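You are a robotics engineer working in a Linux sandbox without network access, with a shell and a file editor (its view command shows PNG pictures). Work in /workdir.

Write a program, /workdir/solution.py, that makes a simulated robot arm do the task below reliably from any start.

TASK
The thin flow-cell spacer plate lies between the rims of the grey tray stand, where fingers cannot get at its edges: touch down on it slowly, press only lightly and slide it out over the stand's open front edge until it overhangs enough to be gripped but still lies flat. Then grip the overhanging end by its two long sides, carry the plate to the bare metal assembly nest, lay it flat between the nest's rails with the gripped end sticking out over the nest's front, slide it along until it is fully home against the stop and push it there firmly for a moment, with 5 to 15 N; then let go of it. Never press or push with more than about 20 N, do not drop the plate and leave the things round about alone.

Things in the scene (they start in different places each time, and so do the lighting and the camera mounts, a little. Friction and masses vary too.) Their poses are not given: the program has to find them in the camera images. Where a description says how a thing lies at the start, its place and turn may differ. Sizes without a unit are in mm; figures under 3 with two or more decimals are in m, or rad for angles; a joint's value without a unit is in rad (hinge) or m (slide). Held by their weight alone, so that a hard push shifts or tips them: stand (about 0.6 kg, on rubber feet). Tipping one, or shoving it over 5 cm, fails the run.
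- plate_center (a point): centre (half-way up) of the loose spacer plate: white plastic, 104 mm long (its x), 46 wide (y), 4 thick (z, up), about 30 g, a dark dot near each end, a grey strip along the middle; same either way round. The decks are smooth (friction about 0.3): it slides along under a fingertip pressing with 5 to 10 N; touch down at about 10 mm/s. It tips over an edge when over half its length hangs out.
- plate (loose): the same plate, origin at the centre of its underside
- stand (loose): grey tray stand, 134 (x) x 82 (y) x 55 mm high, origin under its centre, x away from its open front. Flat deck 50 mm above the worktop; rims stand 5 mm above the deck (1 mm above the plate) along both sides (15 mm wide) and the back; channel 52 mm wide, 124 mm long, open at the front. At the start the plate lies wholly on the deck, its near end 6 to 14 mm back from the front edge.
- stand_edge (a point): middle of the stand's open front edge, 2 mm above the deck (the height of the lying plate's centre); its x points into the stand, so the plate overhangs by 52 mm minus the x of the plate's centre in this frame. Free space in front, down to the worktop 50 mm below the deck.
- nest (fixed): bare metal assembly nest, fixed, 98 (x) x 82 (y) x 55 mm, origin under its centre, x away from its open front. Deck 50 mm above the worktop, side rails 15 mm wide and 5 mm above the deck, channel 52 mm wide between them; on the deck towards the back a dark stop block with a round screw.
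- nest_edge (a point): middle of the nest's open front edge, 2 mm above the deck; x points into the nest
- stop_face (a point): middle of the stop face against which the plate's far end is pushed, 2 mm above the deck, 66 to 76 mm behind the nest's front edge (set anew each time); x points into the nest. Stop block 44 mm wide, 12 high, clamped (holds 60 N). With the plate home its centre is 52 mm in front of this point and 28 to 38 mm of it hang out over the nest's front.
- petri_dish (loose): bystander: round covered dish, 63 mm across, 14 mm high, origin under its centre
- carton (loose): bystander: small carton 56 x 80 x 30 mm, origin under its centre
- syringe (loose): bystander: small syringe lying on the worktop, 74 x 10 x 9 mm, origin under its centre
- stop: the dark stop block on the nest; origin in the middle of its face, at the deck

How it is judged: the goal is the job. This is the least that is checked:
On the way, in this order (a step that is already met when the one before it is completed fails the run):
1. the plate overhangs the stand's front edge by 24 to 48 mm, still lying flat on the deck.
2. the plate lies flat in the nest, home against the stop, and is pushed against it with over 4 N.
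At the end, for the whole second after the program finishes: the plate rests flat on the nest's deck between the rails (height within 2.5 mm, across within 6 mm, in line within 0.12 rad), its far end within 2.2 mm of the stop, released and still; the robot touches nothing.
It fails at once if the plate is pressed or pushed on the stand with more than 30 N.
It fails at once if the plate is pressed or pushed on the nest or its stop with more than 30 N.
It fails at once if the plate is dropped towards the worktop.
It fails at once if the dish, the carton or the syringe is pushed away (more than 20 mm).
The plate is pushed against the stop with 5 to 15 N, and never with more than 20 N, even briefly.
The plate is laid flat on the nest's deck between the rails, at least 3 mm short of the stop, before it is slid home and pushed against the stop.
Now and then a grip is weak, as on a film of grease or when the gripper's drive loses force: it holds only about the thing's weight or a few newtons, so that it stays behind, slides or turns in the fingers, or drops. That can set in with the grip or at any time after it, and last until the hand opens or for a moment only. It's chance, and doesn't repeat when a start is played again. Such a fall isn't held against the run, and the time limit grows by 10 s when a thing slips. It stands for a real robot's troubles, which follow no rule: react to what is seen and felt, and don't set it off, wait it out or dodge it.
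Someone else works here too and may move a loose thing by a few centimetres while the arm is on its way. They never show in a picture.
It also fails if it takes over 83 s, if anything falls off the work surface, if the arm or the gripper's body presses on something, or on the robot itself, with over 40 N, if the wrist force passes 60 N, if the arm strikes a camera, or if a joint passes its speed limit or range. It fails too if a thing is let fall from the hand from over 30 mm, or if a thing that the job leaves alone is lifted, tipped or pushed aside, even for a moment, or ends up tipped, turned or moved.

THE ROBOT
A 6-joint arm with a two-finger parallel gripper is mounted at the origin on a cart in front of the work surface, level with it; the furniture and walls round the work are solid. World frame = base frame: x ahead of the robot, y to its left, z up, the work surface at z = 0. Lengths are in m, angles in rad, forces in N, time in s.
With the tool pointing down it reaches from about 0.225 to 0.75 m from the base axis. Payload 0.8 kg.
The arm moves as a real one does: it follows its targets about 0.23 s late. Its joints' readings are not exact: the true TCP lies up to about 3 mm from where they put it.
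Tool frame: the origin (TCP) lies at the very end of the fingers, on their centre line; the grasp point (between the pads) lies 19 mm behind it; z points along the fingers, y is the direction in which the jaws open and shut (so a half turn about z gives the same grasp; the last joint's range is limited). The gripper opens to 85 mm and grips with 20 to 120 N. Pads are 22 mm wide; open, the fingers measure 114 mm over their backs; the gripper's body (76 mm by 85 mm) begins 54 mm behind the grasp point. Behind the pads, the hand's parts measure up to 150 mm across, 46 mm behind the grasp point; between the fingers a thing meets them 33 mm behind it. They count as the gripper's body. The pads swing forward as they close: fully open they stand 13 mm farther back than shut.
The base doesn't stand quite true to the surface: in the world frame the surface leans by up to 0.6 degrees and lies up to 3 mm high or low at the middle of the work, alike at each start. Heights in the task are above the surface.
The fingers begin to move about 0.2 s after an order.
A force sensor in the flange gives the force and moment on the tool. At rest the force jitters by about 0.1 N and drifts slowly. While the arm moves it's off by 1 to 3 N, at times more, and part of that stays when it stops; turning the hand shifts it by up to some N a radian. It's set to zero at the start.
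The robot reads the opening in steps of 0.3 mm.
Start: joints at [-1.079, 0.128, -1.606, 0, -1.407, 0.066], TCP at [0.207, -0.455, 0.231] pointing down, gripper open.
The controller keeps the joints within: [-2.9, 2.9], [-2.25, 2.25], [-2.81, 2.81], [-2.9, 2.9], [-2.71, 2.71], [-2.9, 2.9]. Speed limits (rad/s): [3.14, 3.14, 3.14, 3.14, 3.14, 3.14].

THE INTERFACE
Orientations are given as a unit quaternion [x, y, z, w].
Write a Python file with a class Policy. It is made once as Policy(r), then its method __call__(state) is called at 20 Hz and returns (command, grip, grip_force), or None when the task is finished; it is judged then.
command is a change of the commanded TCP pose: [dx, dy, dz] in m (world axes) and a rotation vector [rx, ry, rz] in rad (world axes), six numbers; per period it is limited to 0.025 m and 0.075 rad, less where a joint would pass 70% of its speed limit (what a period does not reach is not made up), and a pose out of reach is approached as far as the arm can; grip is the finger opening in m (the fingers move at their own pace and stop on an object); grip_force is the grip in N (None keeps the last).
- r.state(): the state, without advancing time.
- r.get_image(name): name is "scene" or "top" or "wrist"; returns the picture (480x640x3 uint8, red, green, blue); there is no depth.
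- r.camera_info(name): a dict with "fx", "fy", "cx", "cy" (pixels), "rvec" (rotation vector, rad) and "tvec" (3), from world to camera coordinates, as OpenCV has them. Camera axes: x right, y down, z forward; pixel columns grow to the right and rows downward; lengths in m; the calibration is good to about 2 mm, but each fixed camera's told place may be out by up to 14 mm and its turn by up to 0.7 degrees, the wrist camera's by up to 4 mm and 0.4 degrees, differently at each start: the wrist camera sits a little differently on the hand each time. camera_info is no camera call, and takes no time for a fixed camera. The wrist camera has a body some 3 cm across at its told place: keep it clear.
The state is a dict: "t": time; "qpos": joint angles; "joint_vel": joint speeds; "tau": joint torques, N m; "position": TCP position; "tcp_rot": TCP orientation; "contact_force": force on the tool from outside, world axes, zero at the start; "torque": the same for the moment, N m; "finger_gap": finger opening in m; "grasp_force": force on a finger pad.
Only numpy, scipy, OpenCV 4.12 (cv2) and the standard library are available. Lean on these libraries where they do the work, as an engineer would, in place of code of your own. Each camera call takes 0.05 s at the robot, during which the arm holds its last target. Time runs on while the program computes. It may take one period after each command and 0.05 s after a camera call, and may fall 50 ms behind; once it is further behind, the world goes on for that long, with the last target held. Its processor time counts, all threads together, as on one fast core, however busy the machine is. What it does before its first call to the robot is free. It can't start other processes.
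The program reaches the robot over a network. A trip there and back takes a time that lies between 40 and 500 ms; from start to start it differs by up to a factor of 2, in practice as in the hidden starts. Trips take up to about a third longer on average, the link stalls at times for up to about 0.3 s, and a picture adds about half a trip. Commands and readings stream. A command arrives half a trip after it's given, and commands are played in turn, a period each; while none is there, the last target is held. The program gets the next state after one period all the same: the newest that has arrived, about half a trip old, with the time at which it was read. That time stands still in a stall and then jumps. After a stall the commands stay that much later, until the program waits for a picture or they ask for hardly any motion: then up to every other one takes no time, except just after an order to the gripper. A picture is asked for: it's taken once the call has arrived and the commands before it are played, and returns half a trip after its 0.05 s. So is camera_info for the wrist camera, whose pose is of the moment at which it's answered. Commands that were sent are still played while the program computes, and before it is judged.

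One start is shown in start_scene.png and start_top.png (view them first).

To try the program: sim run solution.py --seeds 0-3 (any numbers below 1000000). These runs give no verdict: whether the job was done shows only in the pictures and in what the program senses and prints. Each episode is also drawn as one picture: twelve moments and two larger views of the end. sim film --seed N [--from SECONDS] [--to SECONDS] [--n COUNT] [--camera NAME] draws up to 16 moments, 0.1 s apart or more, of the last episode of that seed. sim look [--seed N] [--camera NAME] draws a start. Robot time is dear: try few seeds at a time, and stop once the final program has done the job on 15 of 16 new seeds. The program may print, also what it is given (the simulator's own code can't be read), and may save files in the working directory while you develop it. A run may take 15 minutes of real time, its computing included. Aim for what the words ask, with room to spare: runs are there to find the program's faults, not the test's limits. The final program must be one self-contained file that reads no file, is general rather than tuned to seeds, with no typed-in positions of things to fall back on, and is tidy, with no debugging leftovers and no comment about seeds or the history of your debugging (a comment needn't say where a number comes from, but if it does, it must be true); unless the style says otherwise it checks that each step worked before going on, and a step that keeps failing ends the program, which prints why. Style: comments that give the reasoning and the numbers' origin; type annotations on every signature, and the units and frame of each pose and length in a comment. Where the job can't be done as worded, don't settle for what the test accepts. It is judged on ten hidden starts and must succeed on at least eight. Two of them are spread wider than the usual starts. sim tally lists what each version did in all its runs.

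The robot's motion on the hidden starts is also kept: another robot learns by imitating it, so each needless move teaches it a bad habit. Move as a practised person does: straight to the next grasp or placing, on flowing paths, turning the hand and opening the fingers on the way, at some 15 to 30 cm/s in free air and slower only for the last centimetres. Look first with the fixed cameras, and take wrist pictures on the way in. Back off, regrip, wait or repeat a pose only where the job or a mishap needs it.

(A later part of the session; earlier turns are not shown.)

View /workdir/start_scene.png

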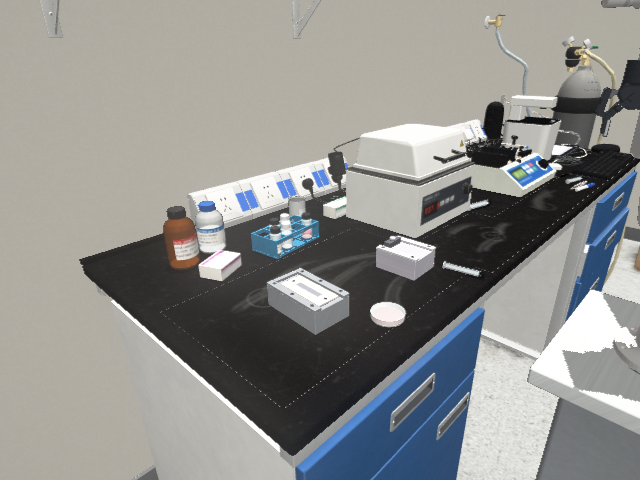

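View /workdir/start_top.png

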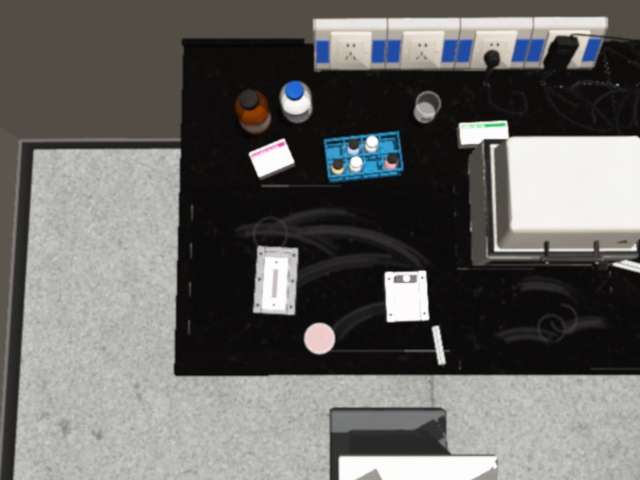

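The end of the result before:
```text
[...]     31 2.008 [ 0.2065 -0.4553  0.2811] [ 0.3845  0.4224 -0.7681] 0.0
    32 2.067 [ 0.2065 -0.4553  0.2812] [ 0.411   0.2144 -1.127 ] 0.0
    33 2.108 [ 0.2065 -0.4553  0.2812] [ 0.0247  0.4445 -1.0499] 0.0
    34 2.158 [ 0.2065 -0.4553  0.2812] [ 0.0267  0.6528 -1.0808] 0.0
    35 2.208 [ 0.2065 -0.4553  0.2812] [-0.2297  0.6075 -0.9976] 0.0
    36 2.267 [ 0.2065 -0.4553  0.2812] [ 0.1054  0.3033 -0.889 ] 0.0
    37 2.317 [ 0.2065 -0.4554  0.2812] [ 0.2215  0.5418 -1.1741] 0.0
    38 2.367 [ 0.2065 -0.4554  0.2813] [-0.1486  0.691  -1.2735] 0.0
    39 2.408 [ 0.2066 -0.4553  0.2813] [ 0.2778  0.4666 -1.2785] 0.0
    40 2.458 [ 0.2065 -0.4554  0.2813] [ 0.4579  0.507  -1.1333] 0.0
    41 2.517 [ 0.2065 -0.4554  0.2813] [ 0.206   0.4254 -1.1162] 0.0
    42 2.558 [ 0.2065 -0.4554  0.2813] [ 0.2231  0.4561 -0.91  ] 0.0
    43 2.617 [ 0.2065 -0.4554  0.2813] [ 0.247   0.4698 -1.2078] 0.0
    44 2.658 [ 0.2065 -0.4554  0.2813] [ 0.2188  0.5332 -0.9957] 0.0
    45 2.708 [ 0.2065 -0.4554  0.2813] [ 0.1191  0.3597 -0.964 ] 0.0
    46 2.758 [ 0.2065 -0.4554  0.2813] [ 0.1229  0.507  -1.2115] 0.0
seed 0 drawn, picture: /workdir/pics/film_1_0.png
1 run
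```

```bash
cd /workdir; for s in $(seq 4 23); do sim look --seed $s --camera top >/dev/null; done; ls pics | wc -l; python3 -c "
import cv2,numpy as np
I=[cv2.imread(f'pics/look_{i}.png')[130:380,160:500] for i in range(7,27)]
cv2.imwrite('m.png',np.vstack([np.hstack(I[5*k:5*k+5]) for k in range(4)]))
cv2.imwrite('m2.png',cv2.resize(cv2.imread('pics/look_1.png')[180:300,280:440],None,fx=7,fy=7,interpolation=cv2.INTER_CUBIC))
"
```

View /workdir/m.png

View /workdir/m2.png

```text
27
```

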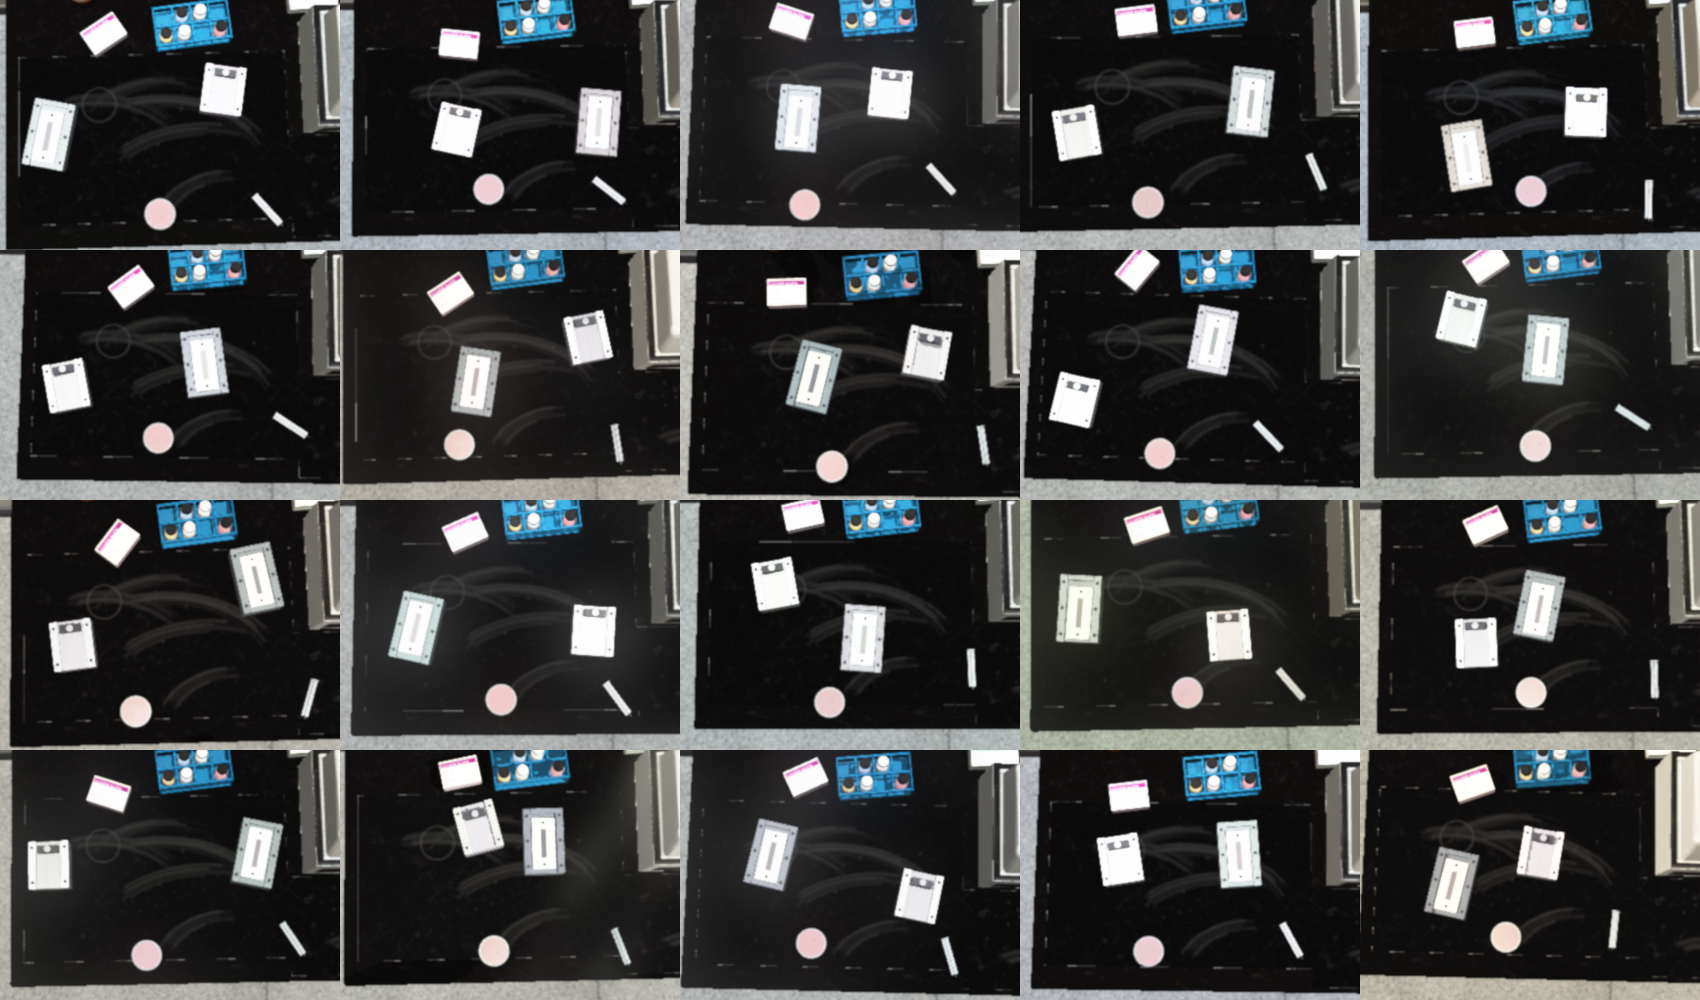

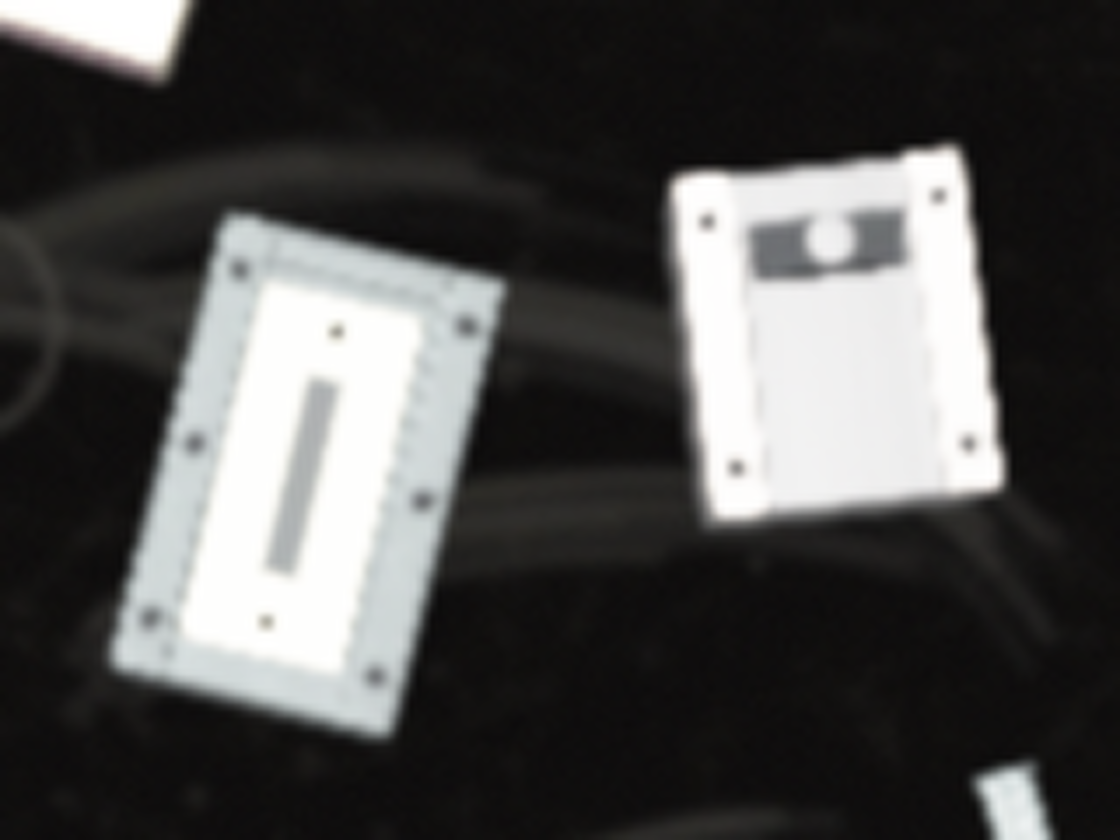

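```bash
cd /workdir; cat > topdet.py <<'E'
import numpy as np, cv2
from scipy.spatial.transform import Rotation as R
def cam(ci):
    K=np.array([[ci['fx'],0,ci['cx']],[0,ci['fy'],ci['cy']],[0,0,1]])
    return K,R.from_rotvec(ci['rvec']).as_matrix(),np.array(ci['tvec'])
def rectify(g,K,Rm,t,z,x0,y0,nx,ny,s):
    H=K@np.column_stack([Rm[:,0]*s,Rm[:,1]*s,Rm@[x0,y0,z]+t])
    return cv2.warpPerspective(g,H,(nx,ny),flags=cv2.INTER_LINEAR|cv2.WARP_INVERSE_MAP)
S=0.003
def template(rects,yaw):
    n=61; u=(np.arange(n)-n//2)*S; X,Y=np.meshgrid(u,u)
    x=np.cos(yaw)*X+np.sin(yaw)*Y; y=-np.sin(yaw)*X+np.cos(yaw)*Y
    def cover(cx,lx,ly): return np.clip((lx/2-abs(x-cx))/S+.5,0,1)*np.clip((ly/2-abs(y))/S+.5,0,1)
    T=np.zeros((n,n))
    for cx,lx,ly,v in rects:
        c=cover(cx,lx,ly); T=T*(1-c)+v*c
    m=cover(0,rects[0][1]+.024,rects[0][2]+.024)>.5
    T=np.where(m,T-T[m].mean(),0)
    return (T/np.linalg.norm(T)).astype(np.float32),m.astype(np.float32)
ST=[(0,.134,.082,.75),(-.005,.104,.046,1),(-.005,.056,.008,.7)]
NE=[(0,.098,.082,1),(.029,.014,.044,.5)]
YAWS=np.radians(np.arange(-48,49,6))
TT={k:[template(r,y) for y in YAWS] for k,r in (('stand',ST),('nest',NE))}
def find(im,ci):
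    g=cv2.cvtColor(im,cv2.COLOR_RGB2GRAY).astype(np.float32)
    x0,y0=.15,-.45
    P=rectify(g,*cam(ci),.055,x0,y0,230,340,S)
    out={}
    for k in TT:
        b=[]
        for (T,m),y in zip(TT[k],YAWS):
            sc=cv2.matchTemplate(P,T,cv2.TM_CCOEFF_NORMED,mask=m); sc[~np.isfinite(sc)]=0
            _,v,_,l=cv2.minMaxLoc(sc); b.append((v,x0+(l[0]+30)*S,y0+(l[1]+30)*S,y))
        out[k]=max(b)
    return out
if __name__=='__main__':
    import pickle,time
    ci=pickle.load(open('d/probe0.pkl','rb'))['top'][1]
    for i in [1,2,3,4]+list(range(7,27)):
        t=time.process_time();o=find(cv2.imread(f'pics/look_{i}.png')[...,::-1].copy(),ci);print(i,{k:np.round(v,3) for k,v in o.items()},round(time.process_time()-t,2))
E
python3 topdet.py
```

```text
1 {'stand': array([ 0.959,  0.564,  0.192, -0.209]), 'nest': array([0.931, 0.603, 0.039, 0.105])} 0.36
2 {'stand': array([ 0.962,  0.606, -0.012,  0.209]), 'nest': array([0.943, 0.495, 0.357, 0.   ])} 0.3
3 {'stand': array([ 0.971,  0.513,  0.384, -0.209]), 'nest': array([ 0.953,  0.609,  0.111, -0.209])} 0.31
4 {'stand': array([ 0.951,  0.552, -0.033,  0.   ]), 'nest': array([ 0.947,  0.528,  0.342, -0.209])} 0.29
7 {'stand': array([ 0.954,  0.531,  0.423, -0.209]), 'nest': array([ 0.941,  0.618,  0.072, -0.105])} 0.3
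8 {'stand': array([ 0.973,  0.555,  0.   , -0.105]), 'nest': array([ 0.958,  0.54 ,  0.288, -0.209])} 0.3
9 {'stand': array([ 0.966,  0.561,  0.285, -0.105]), 'nest': array([ 0.966,  0.612,  0.099, -0.105])} 0.31
10 {'stand': array([ 0.966,  0.594,  0.057, -0.105]), 'nest': array([0.921, 0.534, 0.408, 0.209])} 0.31
11 {'stand': array([0.963, 0.486, 0.306, 0.209]), 'nest': array([0.949, 0.573, 0.066, 0.   ])} 0.3
12 {'stand': array([0.982, 0.573, 0.111, 0.105]), 'nest': array([0.958, 0.528, 0.387, 0.209])} 0.3
13 {'stand': array([ 0.954,  0.534,  0.249, -0.105]), 'nest': array([0.958, 0.624, 0.021, 0.209])} 0.3
14 {'stand': array([ 0.962,  0.546,  0.252, -0.209]), 'nest': array([ 0.932,  0.591,  0.024, -0.209])} 0.3
15 {'stand': array([ 0.972,  0.618,  0.132, -0.209]), 'nest': array([ 0.972,  0.498,  0.411, -0.209])} 0.3
16 {'stand': array([ 0.975,  0.6  ,  0.147, -0.105]), 'nest': array([ 0.937,  0.663,  0.318, -0.209])} 0.3
17 {'stand': array([0.968, 0.642, 0.003, 0.209]), 'nest': array([0.933, 0.507, 0.375, 0.105])} 0.3
18 {'stand': array([ 0.975,  0.543,  0.369, -0.209]), 'nest': array([ 0.931,  0.537,  0.012, -0.105])} 0.3
19 {'stand': array([ 0.974,  0.522,  0.153, -0.105]), 'nest': array([0.953, 0.63 , 0.33 , 0.209])} 0.3
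20 {'stand': array([0.947, 0.582, 0.402, 0.   ]), 'nest': array([0.933, 0.528, 0.102, 0.105])} 0.3
21 {'stand': array([ 0.97 ,  0.588,  0.159, -0.209]), 'nest': array([0.952, 0.513, 0.288, 0.   ])} 0.3
22 {'stand': array([ 0.976,  0.591,  0.003, -0.209]), 'nest': array([0.94 , 0.57 , 0.423, 0.   ])} 0.3
23 {'stand': array([0.964, 0.615, 0.111, 0.   ]), 'nest': array([0.923, 0.645, 0.243, 0.314])} 0.31
24 {'stand': array([ 0.975,  0.591,  0.339, -0.209]), 'nest': array([ 0.96 ,  0.504,  0.042, -0.209])} 0.3
25 {'stand': array([0.962, 0.591, 0.081, 0.105]), 'nest': array([0.955, 0.579, 0.321, 0.105])} 0.3
26 {'stand': array([ 0.972,  0.531,  0.336, -0.209]), 'nest': array([ 0.944,  0.591,  0.159, -0.209])} 0.3
```

```bash
cd /workdir; (sed '/^if __name__/,$d' topdet.py; cat <<'E'
import pickle,os
np.set_printoptions(precision=4,suppress=True)
def down(yaw): return R.from_euler('z',yaw)*R.from_euler('x',np.pi)
class Policy:
    def __init__(s,r):
        s.r=r; s.st=r.state(); s.p=np.array(s.st['position']); s.R=R.from_quat(s.st['tcp_rot']); s.g=0.085; s.log=[]; s.pics=[]
        s.gen=s.run()
    def step(s,p,Rr=None):
        Rr=s.R if Rr is None else Rr
        c=np.r_[p-s.p,(Rr*s.R.inv()).as_rotvec()]; s.p=np.array(p); s.R=Rr
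        s.log.append(dict(s.st,cmd=s.p.copy()))
        yield (c,s.g,20)
    def move(s,p,yaw,v=.25):
        p0=s.p.copy(); R0=s.R; rv=(down(yaw)*R0.inv()).as_rotvec(); n=int(max(np.linalg.norm(p-p0)/v*1.5/.05,np.linalg.norm(rv)/.04,10))
        for i in range(1,n+1):
            u=i/n; u=u*u*(3-2*u); yield from s.step(p0+(p-p0)*u,R.from_rotvec(rv*u)*R0)
    def wait(s,n):
        for i in range(n): yield from s.step(s.p)
    def pic(s,name):
        t0=s.st['t']; im=s.r.get_image('wrist'); st=s.r.state(); ci=s.r.camera_info('wrist'); s.pics.append((name,im,ci,st))
        Rm=R.from_rotvec(ci['rvec']).as_matrix(); p=-Rm.T@np.array(ci['tvec']); Rt=R.from_quat(st['tcp_rot']).as_matrix()
        print(name,t0,st['t'],'cam',1e3*Rt.T@(p-st['position']),R.from_matrix(Rt.T@Rm.T).as_euler('ZXY',degrees=True),'err',1e3*(st['position']-s.p))
    def run(s):
        o=find(s.r.get_image('top'),s.r.camera_info('top')); print(o)
        s.pic('start'); s.g=0
        for k in ('nest','stand'):
            _,x,y,a=o[k]; e=np.array([np.cos(a),np.sin(a),0])
            for dx,z in ((-.02,.19),(-.01,.12),(-.05,.075)) if k=='nest' else ((-.02,.19),(0,.12),(0,.075)):
                yield from s.move(np.array([x,y,z])+dx*e,a); yield from s.wait(10); s.pic(k)
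            if k=='nest': yield from s.move(s.p+[0,0,.05],a)
        yield from s.move(s.p-[0,0,.01],a)
        F=[]
        for i in range(70):
            yield from s.step(s.p-[0,0,.0003]); F.append(s.st['contact_force'][2])
            if i>8 and F[-1]-np.mean(F[-9:-3])>1.5: break
        yield from s.wait(20); s.pic('touch')
        for i in range(40):
            yield from s.step(s.p-e*.001)
        yield from s.wait(10)
        for i in range(20):
            yield from s.step(s.p+[0,0,.0002])
        yield from s.move(s.p+[0,0,.02],a); s.g=.07
        yield from s.move(s.p-e*.05,a); yield from s.wait(10); s.pic('slid')
        pickle.dump((s.log,s.pics),open(f'd/col{len(os.listdir("d"))}.pkl','wb'))
    def __call__(s,st):
        s.st=st
        return next(s.gen,None)
E
) > col.py; sim run col.py --seeds 1; ls d
```

```text
seed 1: ran (24.25 s, 0.3 s of it while the program computed)
  peaks (forces smoothed over 0.04 s; joint_speed as a share of its limit): {'wrist_N': 14.04, 'joint_speed': 0.24}
  printed:
    {'stand': (0.9689468145370483, 0.558, -0.018000000000000016, np.float64(0.20943951023931956)), 'nest': (0.9388672113418579, 0.45599999999999996, 0.35100000000000003, np.float64(0.0))}
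    start 0.0 0.5333 cam [  76.5742    5.2767 -141.5682] [ 90.0278 -17.3881  -0.0061] err [0.0257 0.0067 0.0027]
    nest 6.0833 6.225 cam [  76.5895    5.2316 -141.5507] [ 90.025  -17.3873  -0.0087] err [ 0.1231 -0.4632  0.6957]
    nest 7.2833 7.425 cam [  76.5873    5.2885 -141.424 ] [ 90.0307 -17.3916  -0.0045] err [ 0.1788 -0.1646  1.2454]
    nest 8.475 8.6167 cam [  76.4928    5.2611 -141.4657] [ 90.0251 -17.3899  -0.0069] err [ 0.5436 -0.3282  0.9422]
    stand 12.075 12.2083 cam [  76.5885    5.3278 -141.5807] [ 90.0294 -17.3858  -0.009 ] err [0.0293 0.0413 0.6058]
    stand 13.2583 13.3917 cam [  76.5858    5.272  -141.4312] [ 90.0291 -17.3904  -0.0088] err [ 0.189  -0.314   1.2724]
    stand 14.45 14.5917 cam [  76.5682    5.2495 -141.4649] [ 90.0246 -17.3906  -0.0073] err [ 0.2491 -0.3037  1.0199]
    touch 17.5417 17.675 cam [  76.5848    5.2631 -141.5916] [ 90.028  -17.384   -0.0063] err [ 0.3238 -0.2905  2.4373]
    slid 22.7333 22.8667 cam [  76.4996    5.2551 -141.5803] [ 90.0267 -17.3841  -0.0085] err [ 0.4156 -0.2598  0.5513]
seed 1 drawn, picture: /workdir/pics/film_2_1.png
1 run
col1.pkl
probe0.pkl
```

```bash
cd /workdir; python3 -c "
import cv2,numpy as np,pickle
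np.set_printoptions(precision=2,suppress=True,linewidth=150)
log,pics=pickle.load(open('d/col1.pkl','rb'))
I=[p[1][...,::-1] for p in pics]
cv2.imwrite('m.png',np.vstack([np.hstack(I[3*k:3*k+3]) for k in range(3)]))
for l in log:
  if l['t']>15.0 and l['t']<21.8: print(round(l['t'],2),1e3*l['cmd'],1e3*(l['position']-l['cmd']),round(1e3*l['position'][2],2),l['contact_force'],l['torque'])
"
```

View /workdir/m.png

```text
15.03 [558.   -18.    65.28] [ 0.22 -0.33  8.17] 73.45 [1.15 3.81 0.56] [ 0.03 -0.    0.08]
15.09 [558. -18.  65.] [ 0.19 -0.3   7.13] 72.13 [1.11 3.68 0.92] [ 0.02 -0.01  0.06]
15.14 [558.  -18.   64.7] [ 0.14 -0.29  6.16] 70.86 [1.08 3.72 0.76] [ 0.03 -0.02  0.07]
15.19 [558.  -18.   64.4] [ 0.1  -0.31  5.21] 69.61 [ 0.96  3.97 -0.16] [ 0.03 -0.01  0.07]
15.24 [558.  -18.   64.1] [ 0.04 -0.32  4.37] 68.47 [ 1.42  4.54 -0.23] [ 0.03 -0.01  0.08]
15.29 [558.  -18.   63.8] [ 0.02 -0.32  3.72] 67.52 [ 0.98  4.52 -0.13] [ 0.03 -0.01  0.08]
15.34 [558.  -18.   63.5] [-0.01 -0.32  3.28] 66.78 [ 1.38  4.15 -0.42] [ 0.03 -0.01  0.08]
15.39 [558.  -18.   63.2] [ 0.03 -0.31  3.03] 66.23 [1.26 4.13 0.32] [ 0.03 -0.02  0.07]
15.44 [558.  -18.   62.9] [ 0.07 -0.32  2.89] 65.79 [1.53 4.13 0.79] [ 0.02 -0.02  0.06]
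15.49 [558.  -18.   62.6] [ 0.12 -0.32  2.83] 65.43 [1.37 4.05 0.32] [ 0.03 -0.02  0.08]
15.53 [558.  -18.   62.3] [ 0.16 -0.31  2.84] 65.14 [1.19 4.33 0.1 ] [ 0.01 -0.    0.08]
15.53 [558. -18.  62.] [ 0.16 -0.31  3.14] 65.14 [1.19 4.33 0.1 ] [ 0.01 -0.    0.08]
15.64 [558.  -18.   61.7] [ 0.15 -0.32  2.69] 64.39 [ 0.8   4.03 -0.01] [ 0.03 -0.01  0.08]
15.68 [558.  -18.   61.4] [ 0.16 -0.29  2.73] 64.13 [ 0.93  4.44 -0.09] [0.02 0.   0.07]
15.74 [558.  -18.   61.1] [ 0.14 -0.33  2.68] 63.78 [0.86 4.59 0.05] [ 0.03 -0.01  0.08]
15.79 [558.  -18.   60.8] [ 0.15 -0.32  2.73] 63.53 [1.09 4.33 0.06] [0.02 0.   0.07]
15.84 [558.  -18.   60.5] [ 0.13 -0.3   2.75] 63.25 [ 0.82  4.09 -0.  ] [0.03 0.   0.09]
15.89 [558.  -18.   60.2] [ 0.15 -0.3   2.8 ] 63.0 [ 0.63  4.35 -0.29] [0.03 0.   0.07]
15.94 [558.  -18.   59.9] [ 0.15 -0.3   2.81] 62.71 [1.01 4.23 0.29] [ 0.02 -0.02  0.08]
15.99 [558.  -18.   59.6] [ 0.13 -0.32  2.81] 62.41 [0.76 4.01 0.17] [ 0.03 -0.01  0.08]
16.04 [558.  -18.   59.3] [ 0.15 -0.3   2.82] 62.12 [ 0.41  4.22 -0.01] [ 0.02 -0.01  0.06]
16.09 [558. -18.  59.] [ 0.14 -0.33  2.82] 61.82 [0.4  3.86 0.19] [ 0.02 -0.03  0.06]
16.14 [558.  -18.   58.7] [ 0.15 -0.33  2.82] 61.52 [0.62 4.02 0.17] [ 0.02 -0.01  0.07]
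16.19 [558.  -18.   58.4] [ 0.12 -0.31  2.81] 61.21 [0.81 4.   0.44] [ 0.02 -0.01  0.08]
16.24 [558.  -18.   58.1] [ 0.13 -0.29  2.83] 60.93 [0.57 4.44 0.73] [ 0.02 -0.    0.07]
16.29 [558.  -18.   57.8] [ 0.13 -0.31  2.83] 60.63 [0.92 4.46 0.61] [ 0.03 -0.01  0.07]
16.34 [558.  -18.   57.5] [ 0.14 -0.31  2.83] 60.33 [0.91 4.12 0.4 ] [ 0.03 -0.    0.07]
16.39 [558.  -18.   57.2] [ 0.11 -0.32  2.79] 59.99 [0.8  4.32 0.33] [ 0.02 -0.01  0.06]
16.44 [558.  -18.   56.9] [ 0.12 -0.31  2.82] 59.72 [0.91 4.2  0.44] [ 0.02 -0.02  0.07]
16.49 [558.  -18.   56.6] [ 0.13 -0.31  2.81] 59.41 [0.58 4.34 0.93] [ 0.04 -0.01  0.06]
16.54 [558.  -18.   56.6] [ 0.16 -0.32  2.73] 59.33 [-0.12  4.42  4.15] [0.1  0.15 0.08]
16.59 [558.  -18.   56.6] [ 0.18 -0.31  2.7 ] 59.3 [-0.51  4.55  4.77] [0.11 0.27 0.08]
16.64 [558.  -18.   56.6] [ 0.24 -0.29  2.63] 59.23 [-0.86  4.73  6.63] [0.14 0.42 0.07]
16.69 [558.  -18.   56.6] [ 0.26 -0.3   2.58] 59.18 [-1.85  4.66  8.69] [0.18 0.54 0.08]
16.74 [558.  -18.   56.6] [ 0.27 -0.3   2.52] 59.12 [-2.23  5.05  9.74] [0.2  0.64 0.09]
16.79 [558.  -18.   56.6] [ 0.29 -0.3   2.5 ] 59.1 [-2.98  5.02 10.38] [0.2  0.71 0.08]
16.84 [558.  -18.   56.6] [ 0.29 -0.31  2.48] 59.08 [-3.11  4.83 10.63] [0.22 0.77 0.1 ]
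16.89 [558.  -18.   56.6] [ 0.31 -0.3   2.48] 59.08 [-3.09  5.1  11.1 ] [0.21 0.79 0.1 ]
16.94 [558.  -18.   56.6] [ 0.32 -0.3   2.46] 59.06 [-3.5   4.96 11.54] [0.23 0.83 0.09]
16.99 [558.  -18.   56.6] [ 0.33 -0.29  2.45] 59.05 [-3.48  4.92 11.31] [0.23 0.83 0.09]
17.04 [558.  -18.   56.6] [ 0.32 -0.28  2.43] 59.03 [-3.81  4.64 11.38] [0.22 0.85 0.09]
17.09 [558.  -18.   56.6] [ 0.34 -0.28  2.47] 59.07 [-3.75  4.8  11.57] [0.22 0.86 0.09]
17.14 [558.  -18.   56.6] [ 0.35 -0.3   2.46] 59.06 [-3.62  4.83 11.55] [0.23 0.86 0.08]
17.18 [558.  -18.   56.6] [ 0.35 -0.28  2.47] 59.07 [-3.99  5.02 11.73] [0.22 0.86 0.1 ]
17.24 [558.  -18.   56.6] [ 0.33 -0.29  2.47] 59.07 [-3.5   5.12 11.54] [0.22 0.87 0.09]
17.29 [558.  -18.   56.6] [ 0.35 -0.3   2.46] 59.06 [-3.66  4.87 11.55] [0.21 0.86 0.1 ]
17.33 [558.  -18.   56.6] [ 0.34 -0.3   2.45] 59.05 [-4.09  5.1  11.61] [0.23 0.85 0.1 ]
17.39 [558.  -18.   56.6] [ 0.31 -0.3   2.43] 59.03 [-3.54  4.86 11.77] [0.24 0.86 0.09]
17.44 [558.  -18.   56.6] [ 0.33 -0.29  2.44] 59.04 [-3.69  4.98 11.83] [0.24 0.87 0.1 ]
17.49 [558.  -18.   56.6] [ 0.35 -0.28  2.47] 59.07 [-3.47  4.96 11.8 ] [0.23 0.87 0.09]
17.54 [557.02 -18.21  56.6 ] [ 1.31 -0.1   2.45] 59.05 [-3.89  5.04 11.85] [0.23 0.87 0.09]
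17.78 [556.04 -18.42  56.6 ] [2.29 0.12 2.46] 59.06 [-3.5   5.21 11.76] [0.23 0.87 0.1 ]
17.83 [555.07 -18.62  56.6 ] [3.29 0.32 2.46] 59.06 [-3.91  5.13 11.71] [0.23 0.88 0.08]
17.88 [554.09 -18.83  56.6 ] [4.25 0.54 2.46] 59.06 [-3.51  4.97 12.28] [0.24 0.85 0.09]
17.93 [553.11 -19.04  56.6 ] [5.2  0.75 2.38] 58.98 [-3.55  5.16 13.99] [0.28 0.82 0.09]
17.98 [552.13 -19.25  56.6 ] [6.16 0.94 2.39] 58.99 [-2.71  5.33 13.86] [0.3  0.66 0.09]
18.03 [551.15 -19.46  56.6 ] [7.03 1.16 2.4 ] 59.0 [-1.05  5.28 12.86] [0.28 0.35 0.09]
18.08 [550.17 -19.66  56.6 ] [7.93 1.37 2.46] 59.06 [ 1.2   5.17 11.33] [ 0.27 -0.02  0.06]
18.13 [549.2  -19.87  56.6 ] [8.82 1.56 2.53] 59.13 [3.16 5.33 9.78] [ 0.25 -0.44  0.06]
18.18 [548.22 -20.08  56.6 ] [9.62 1.77 2.57] 59.17 [4.5  4.85 8.68] [ 0.2  -0.71  0.04]
18.23 [547.24 -20.29  56.6 ] [9.94 1.94 2.58] 59.18 [4.83 4.22 8.71] [ 0.1  -0.76  0.05]
18.28 [546.26 -20.49  56.6 ] [9.95 2.04 2.58] 59.18 [5.24 4.72 8.91] [ 0.14 -0.73  0.05]
18.33 [545.28 -20.7   56.6 ] [9.99 2.13 2.6 ] 59.2 [5.46 4.57 8.21] [ 0.16 -0.73  0.06]
18.38 [544.31 -20.91  56.6 ] [10.01  2.16  2.59] 59.19 [5.02 5.19 8.65] [ 0.17 -0.72  0.06]
18.43 [543.33 -21.12  56.6 ] [10.02  2.2   2.6 ] 59.2 [4.89 4.86 8.2 ] [ 0.21 -0.72  0.07]
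18.48 [542.35 -21.33  56.6 ] [10.04  2.23  2.61] 59.21 [4.82 4.99 8.41] [ 0.21 -0.73  0.06]
18.53 [541.37 -21.53  56.6 ] [10.04  2.24  2.61] 59.21 [4.91 5.15 8.86] [ 0.21 -0.73  0.05]
18.57 [540.39 -21.74  56.6 ] [10.21  2.29  2.59] 59.19 [5.1  5.21 7.91] [ 0.22 -0.71  0.07]
18.63 [539.42 -21.95  56.6 ] [10.06  2.27  2.61] 59.21 [5.57 5.36 8.1 ] [ 0.22 -0.71  0.05]
18.68 [538.44 -22.16  56.6 ] [10.07  2.28  2.61] 59.21 [5.67 4.92 8.42] [ 0.22 -0.72  0.06]
18.73 [537.46 -22.37  56.6 ] [10.06  2.28  2.6 ] 59.2 [5.47 4.36 8.12] [ 0.23 -0.72  0.05]
18.78 [536.48 -22.57  56.6 ] [10.07  2.28  2.59] 59.19 [4.76 5.44 8.18] [ 0.23 -0.7   0.05]
18.83 [535.5  -22.78  56.6 ] [10.09  2.27  2.62] 59.22 [4.99 5.38 8.37] [ 0.23 -0.72  0.06]
18.88 [534.52 -22.99  56.6 ] [10.07  2.28  2.59] 59.19 [5.43 4.8  8.51] [ 0.24 -0.73  0.04]
18.93 [533.55 -23.2   56.6 ] [10.08  2.28  2.61] 59.21 [5.37 4.63 8.73] [ 0.23 -0.72  0.06]
18.98 [532.57 -23.41  56.6 ] [10.07  2.27  2.6 ] 59.2 [5.25 5.04 8.23] [ 0.23 -0.73  0.04]
19.03 [531.59 -23.61  56.6 ] [10.07  2.28  2.58] 59.18 [4.96 4.65 8.43] [ 0.22 -0.72  0.05]
19.08 [530.61 -23.82  56.6 ] [10.08  2.28  2.6 ] 59.2 [5.42 4.68 8.11] [ 0.22 -0.72  0.05]
19.13 [529.63 -24.03  56.6 ] [10.09  2.28  2.6 ] 59.2 [5.31 4.68 8.16] [ 0.24 -0.72  0.06]
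19.18 [528.66 -24.24  56.6 ] [10.09  2.26  2.59] 59.19 [4.69 4.77 8.32] [ 0.23 -0.72  0.06]
19.23 [527.68 -24.45  56.6 ] [10.09  2.27  2.59] 59.19 [5.84 4.69 8.13] [ 0.23 -0.72  0.06]
19.28 [526.7  -24.65  56.6 ] [10.09  2.26  2.58] 59.18 [5.83 5.18 7.83] [ 0.23 -0.72  0.06]
19.33 [525.72 -24.86  56.6 ] [10.1   2.24  2.6 ] 59.2 [5.44 4.97 8.31] [ 0.22 -0.73  0.07]
19.38 [524.74 -25.07  56.6 ] [10.29  2.29  2.61] 59.21 [5.69 4.92 8.09] [ 0.22 -0.72  0.05]
19.43 [523.76 -25.28  56.6 ] [10.11  2.25  2.6 ] 59.2 [5.45 5.1  8.17] [ 0.23 -0.71  0.06]
19.48 [522.79 -25.48  56.6 ] [10.11  2.24  2.59] 59.19 [5.35 4.34 7.96] [ 0.24 -0.72  0.04]
19.53 [521.81 -25.69  56.6 ] [10.09  2.23  2.57] 59.17 [5.56 4.59 7.98] [ 0.23 -0.72  0.05]
19.58 [520.83 -25.9   56.6 ] [10.11  2.25  2.6 ] 59.2 [5.32 4.8  8.16] [ 0.23 -0.73  0.06]
19.62 [519.85 -26.11  56.6 ] [10.29  2.26  2.6 ] 59.2 [4.92 4.96 8.28] [ 0.22 -0.72  0.06]
19.68 [518.87 -26.32  56.6 ] [10.12  2.23  2.59] 59.19 [4.32 4.88 8.24] [ 0.23 -0.71  0.05]
19.73 [518.87 -26.32  56.6 ] [9.33 2.07 2.62] 59.22 [4.77 5.31 7.98] [ 0.22 -0.7   0.06]
19.78 [518.87 -26.32  56.6 ] [8.16 1.81 2.58] 59.18 [5.37 4.37 8.48] [ 0.22 -0.72  0.07]
19.83 [518.87 -26.32  56.6 ] [7.21 1.6  2.61] 59.21 [5.47 4.89 7.9 ] [ 0.22 -0.71  0.04]
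19.88 [518.87 -26.32  56.6 ] [6.23 1.39 2.58] 59.18 [5.43 4.87 8.01] [ 0.22 -0.71  0.06]
19.93 [518.87 -26.32  56.6 ] [5.45 1.22 2.59] 59.19 [5.18 4.91 8.14] [ 0.22 -0.72  0.05]
19.98 [518.87 -26.32  56.6 ] [4.89 1.09 2.61] 59.21 [4.79 5.19 8.27] [ 0.23 -0.73  0.05]
20.03 [518.87 -26.32  56.6 ] [4.53 1.01 2.6 ] 59.2 [5.25 5.08 8.01] [ 0.25 -0.78  0.04]
20.08 [518.87 -26.32  56.6 ] [4.26 0.96 2.58] 59.18 [5.07 5.07 8.  ] [ 0.23 -0.75  0.05]
20.13 [518.87 -26.32  56.6 ] [4.12 0.92 2.61] 59.21 [5.85 5.16 7.79] [ 0.25 -0.79  0.06]
20.18 [518.87 -26.32  56.6 ] [4.02 0.9  2.6 ] 59.2 [5.34 5.   7.82] [ 0.24 -0.75  0.05]
20.23 [518.87 -26.32  56.8 ] [4.02 0.89 2.39] 59.19 [5.66 5.52 7.49] [ 0.25 -0.79  0.06]
20.28 [518.87 -26.32  57.  ] [3.96 0.88 2.17] 59.17 [4.53 5.16 8.07] [ 0.22 -0.66  0.05]
20.33 [518.87 -26.32  57.2 ] [3.93 0.9  1.98] 59.18 [5.57 5.27 7.64] [ 0.24 -0.8   0.06]
20.38 [518.87 -26.32  57.4 ] [3.89 0.89 1.78] 59.18 [5.67 5.17 8.27] [ 0.2  -0.71  0.06]
20.43 [518.87 -26.32  57.6 ] [3.87 0.86 1.59] 59.19 [5.47 5.31 7.17] [ 0.23 -0.77  0.06]
20.48 [518.87 -26.32  57.8 ] [3.82 0.84 1.39] 59.19 [5.22 5.17 7.15] [ 0.23 -0.72  0.06]
20.53 [518.87 -26.32  58.  ] [3.79 0.82 1.22] 59.22 [4.99 4.94 6.84] [ 0.21 -0.68  0.05]
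20.58 [518.87 -26.32  58.2 ] [3.75 0.83 1.03] 59.23 [4.7  4.9  6.53] [ 0.19 -0.65  0.06]
20.63 [518.87 -26.32  58.4 ] [3.62 0.82 0.84] 59.24 [4.2  4.51 6.32] [ 0.17 -0.56  0.06]
20.68 [518.87 -26.32  58.6 ] [3.46 0.8  0.67] 59.27 [4.41 4.43 5.97] [ 0.14 -0.57  0.05]
20.73 [518.87 -26.32  58.8 ] [3.18 0.72 0.48] 59.28 [4.06 4.29 5.78] [ 0.11 -0.53  0.07]
20.78 [518.87 -26.32  59.  ] [2.94 0.72 0.29] 59.29 [3.67 3.85 5.2 ] [ 0.1  -0.49  0.06]
20.83 [518.87 -26.32  59.2 ] [2.67 0.7  0.1 ] 59.3 [3.56 3.78 4.76] [ 0.1  -0.42  0.06]
20.88 [518.87 -26.32  59.4 ] [ 2.21  0.6  -0.12] 59.28 [3.34 4.05 4.25] [ 0.11 -0.41  0.06]
20.93 [518.87 -26.32  59.6 ] [ 1.71  0.51 -0.31] 59.29 [3.63 4.44 4.13] [ 0.15 -0.4   0.05]
20.98 [518.87 -26.32  59.8 ] [ 1.19  0.36 -0.52] 59.28 [3.48 4.83 4.12] [ 0.15 -0.37  0.07]
21.03 [518.87 -26.32  60.  ] [ 0.77  0.23 -0.69] 59.31 [3.1  4.94 3.35] [ 0.15 -0.33  0.07]
21.08 [518.87 -26.32  60.2 ] [ 0.39  0.11 -0.87] 59.33 [2.83 4.51 2.89] [ 0.14 -0.28  0.06]
21.13 [518.87 -26.32  60.4 ] [ 0.04 -0.01 -1.05] 59.35 [2.64 4.7  2.22] [ 0.11 -0.21  0.06]
21.18 [518.87 -26.32  60.6 ] [-0.29 -0.16 -1.23] 59.37 [2.55 4.15 1.08] [ 0.08 -0.15  0.07]
21.23 [518.87 -26.32  61.16] [-0.61 -0.25 -1.77] 59.39 [2.02 4.48 0.55] [ 0.06 -0.09  0.06]
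21.28 [518.87 -26.32  62.68] [-0.85 -0.32 -3.23] 59.45 [ 1.97  4.34 -0.18] [ 0.04 -0.01  0.07]
21.33 [518.87 -26.32  64.92] [-0.97 -0.4  -5.38] 59.54 [1.71 4.53 0.03] [ 0.03 -0.01  0.08]
21.38 [518.87 -26.32  67.64] [-1.02 -0.43 -7.93] 59.71 [ 1.71  4.09 -0.14] [ 0.02 -0.01  0.07]
21.43 [518.87 -26.32  70.6 ] [ -1.06  -0.42 -10.6 ] 60.0 [1.46 4.42 0.12] [ 0.03 -0.01  0.07]
21.48 [518.87 -26.32  73.56] [ -1.26  -0.43 -13.07] 60.49 [ 1.31  4.6  -0.54] [ 0.04 -0.02  0.08]
21.53 [518.87 -26.32  76.28] [ -1.36  -0.44 -14.84] 61.44 [ 1.01  4.59 -0.01] [ 0.02 -0.    0.09]
21.58 [518.87 -26.32  78.52] [ -1.21  -0.42 -15.46] 63.06 [ 1.46  4.19 -0.49] [ 0.03 -0.01  0.09]
21.63 [518.87 -26.32  80.04] [ -0.9   -0.44 -14.83] 65.21 [ 1.47  3.95 -0.34] [0.02 0.   0.08]
21.68 [518.87 -26.32  80.6 ] [ -0.58  -0.42 -12.88] 67.72 [1.59 4.27 0.26] [ 0.03 -0.01  0.08]
21.73 [517.5  -26.61  80.6 ] [  1.05  -0.12 -10.22] 70.38 [1.37 3.74 0.61] [ 0.02 -0.01  0.07]
21.78 [513.79 -27.4   80.6 ] [ 4.98  0.65 -7.64] 72.96 [ 1.74  4.55 -0.42] [ 0.03 -0.    0.08]
```

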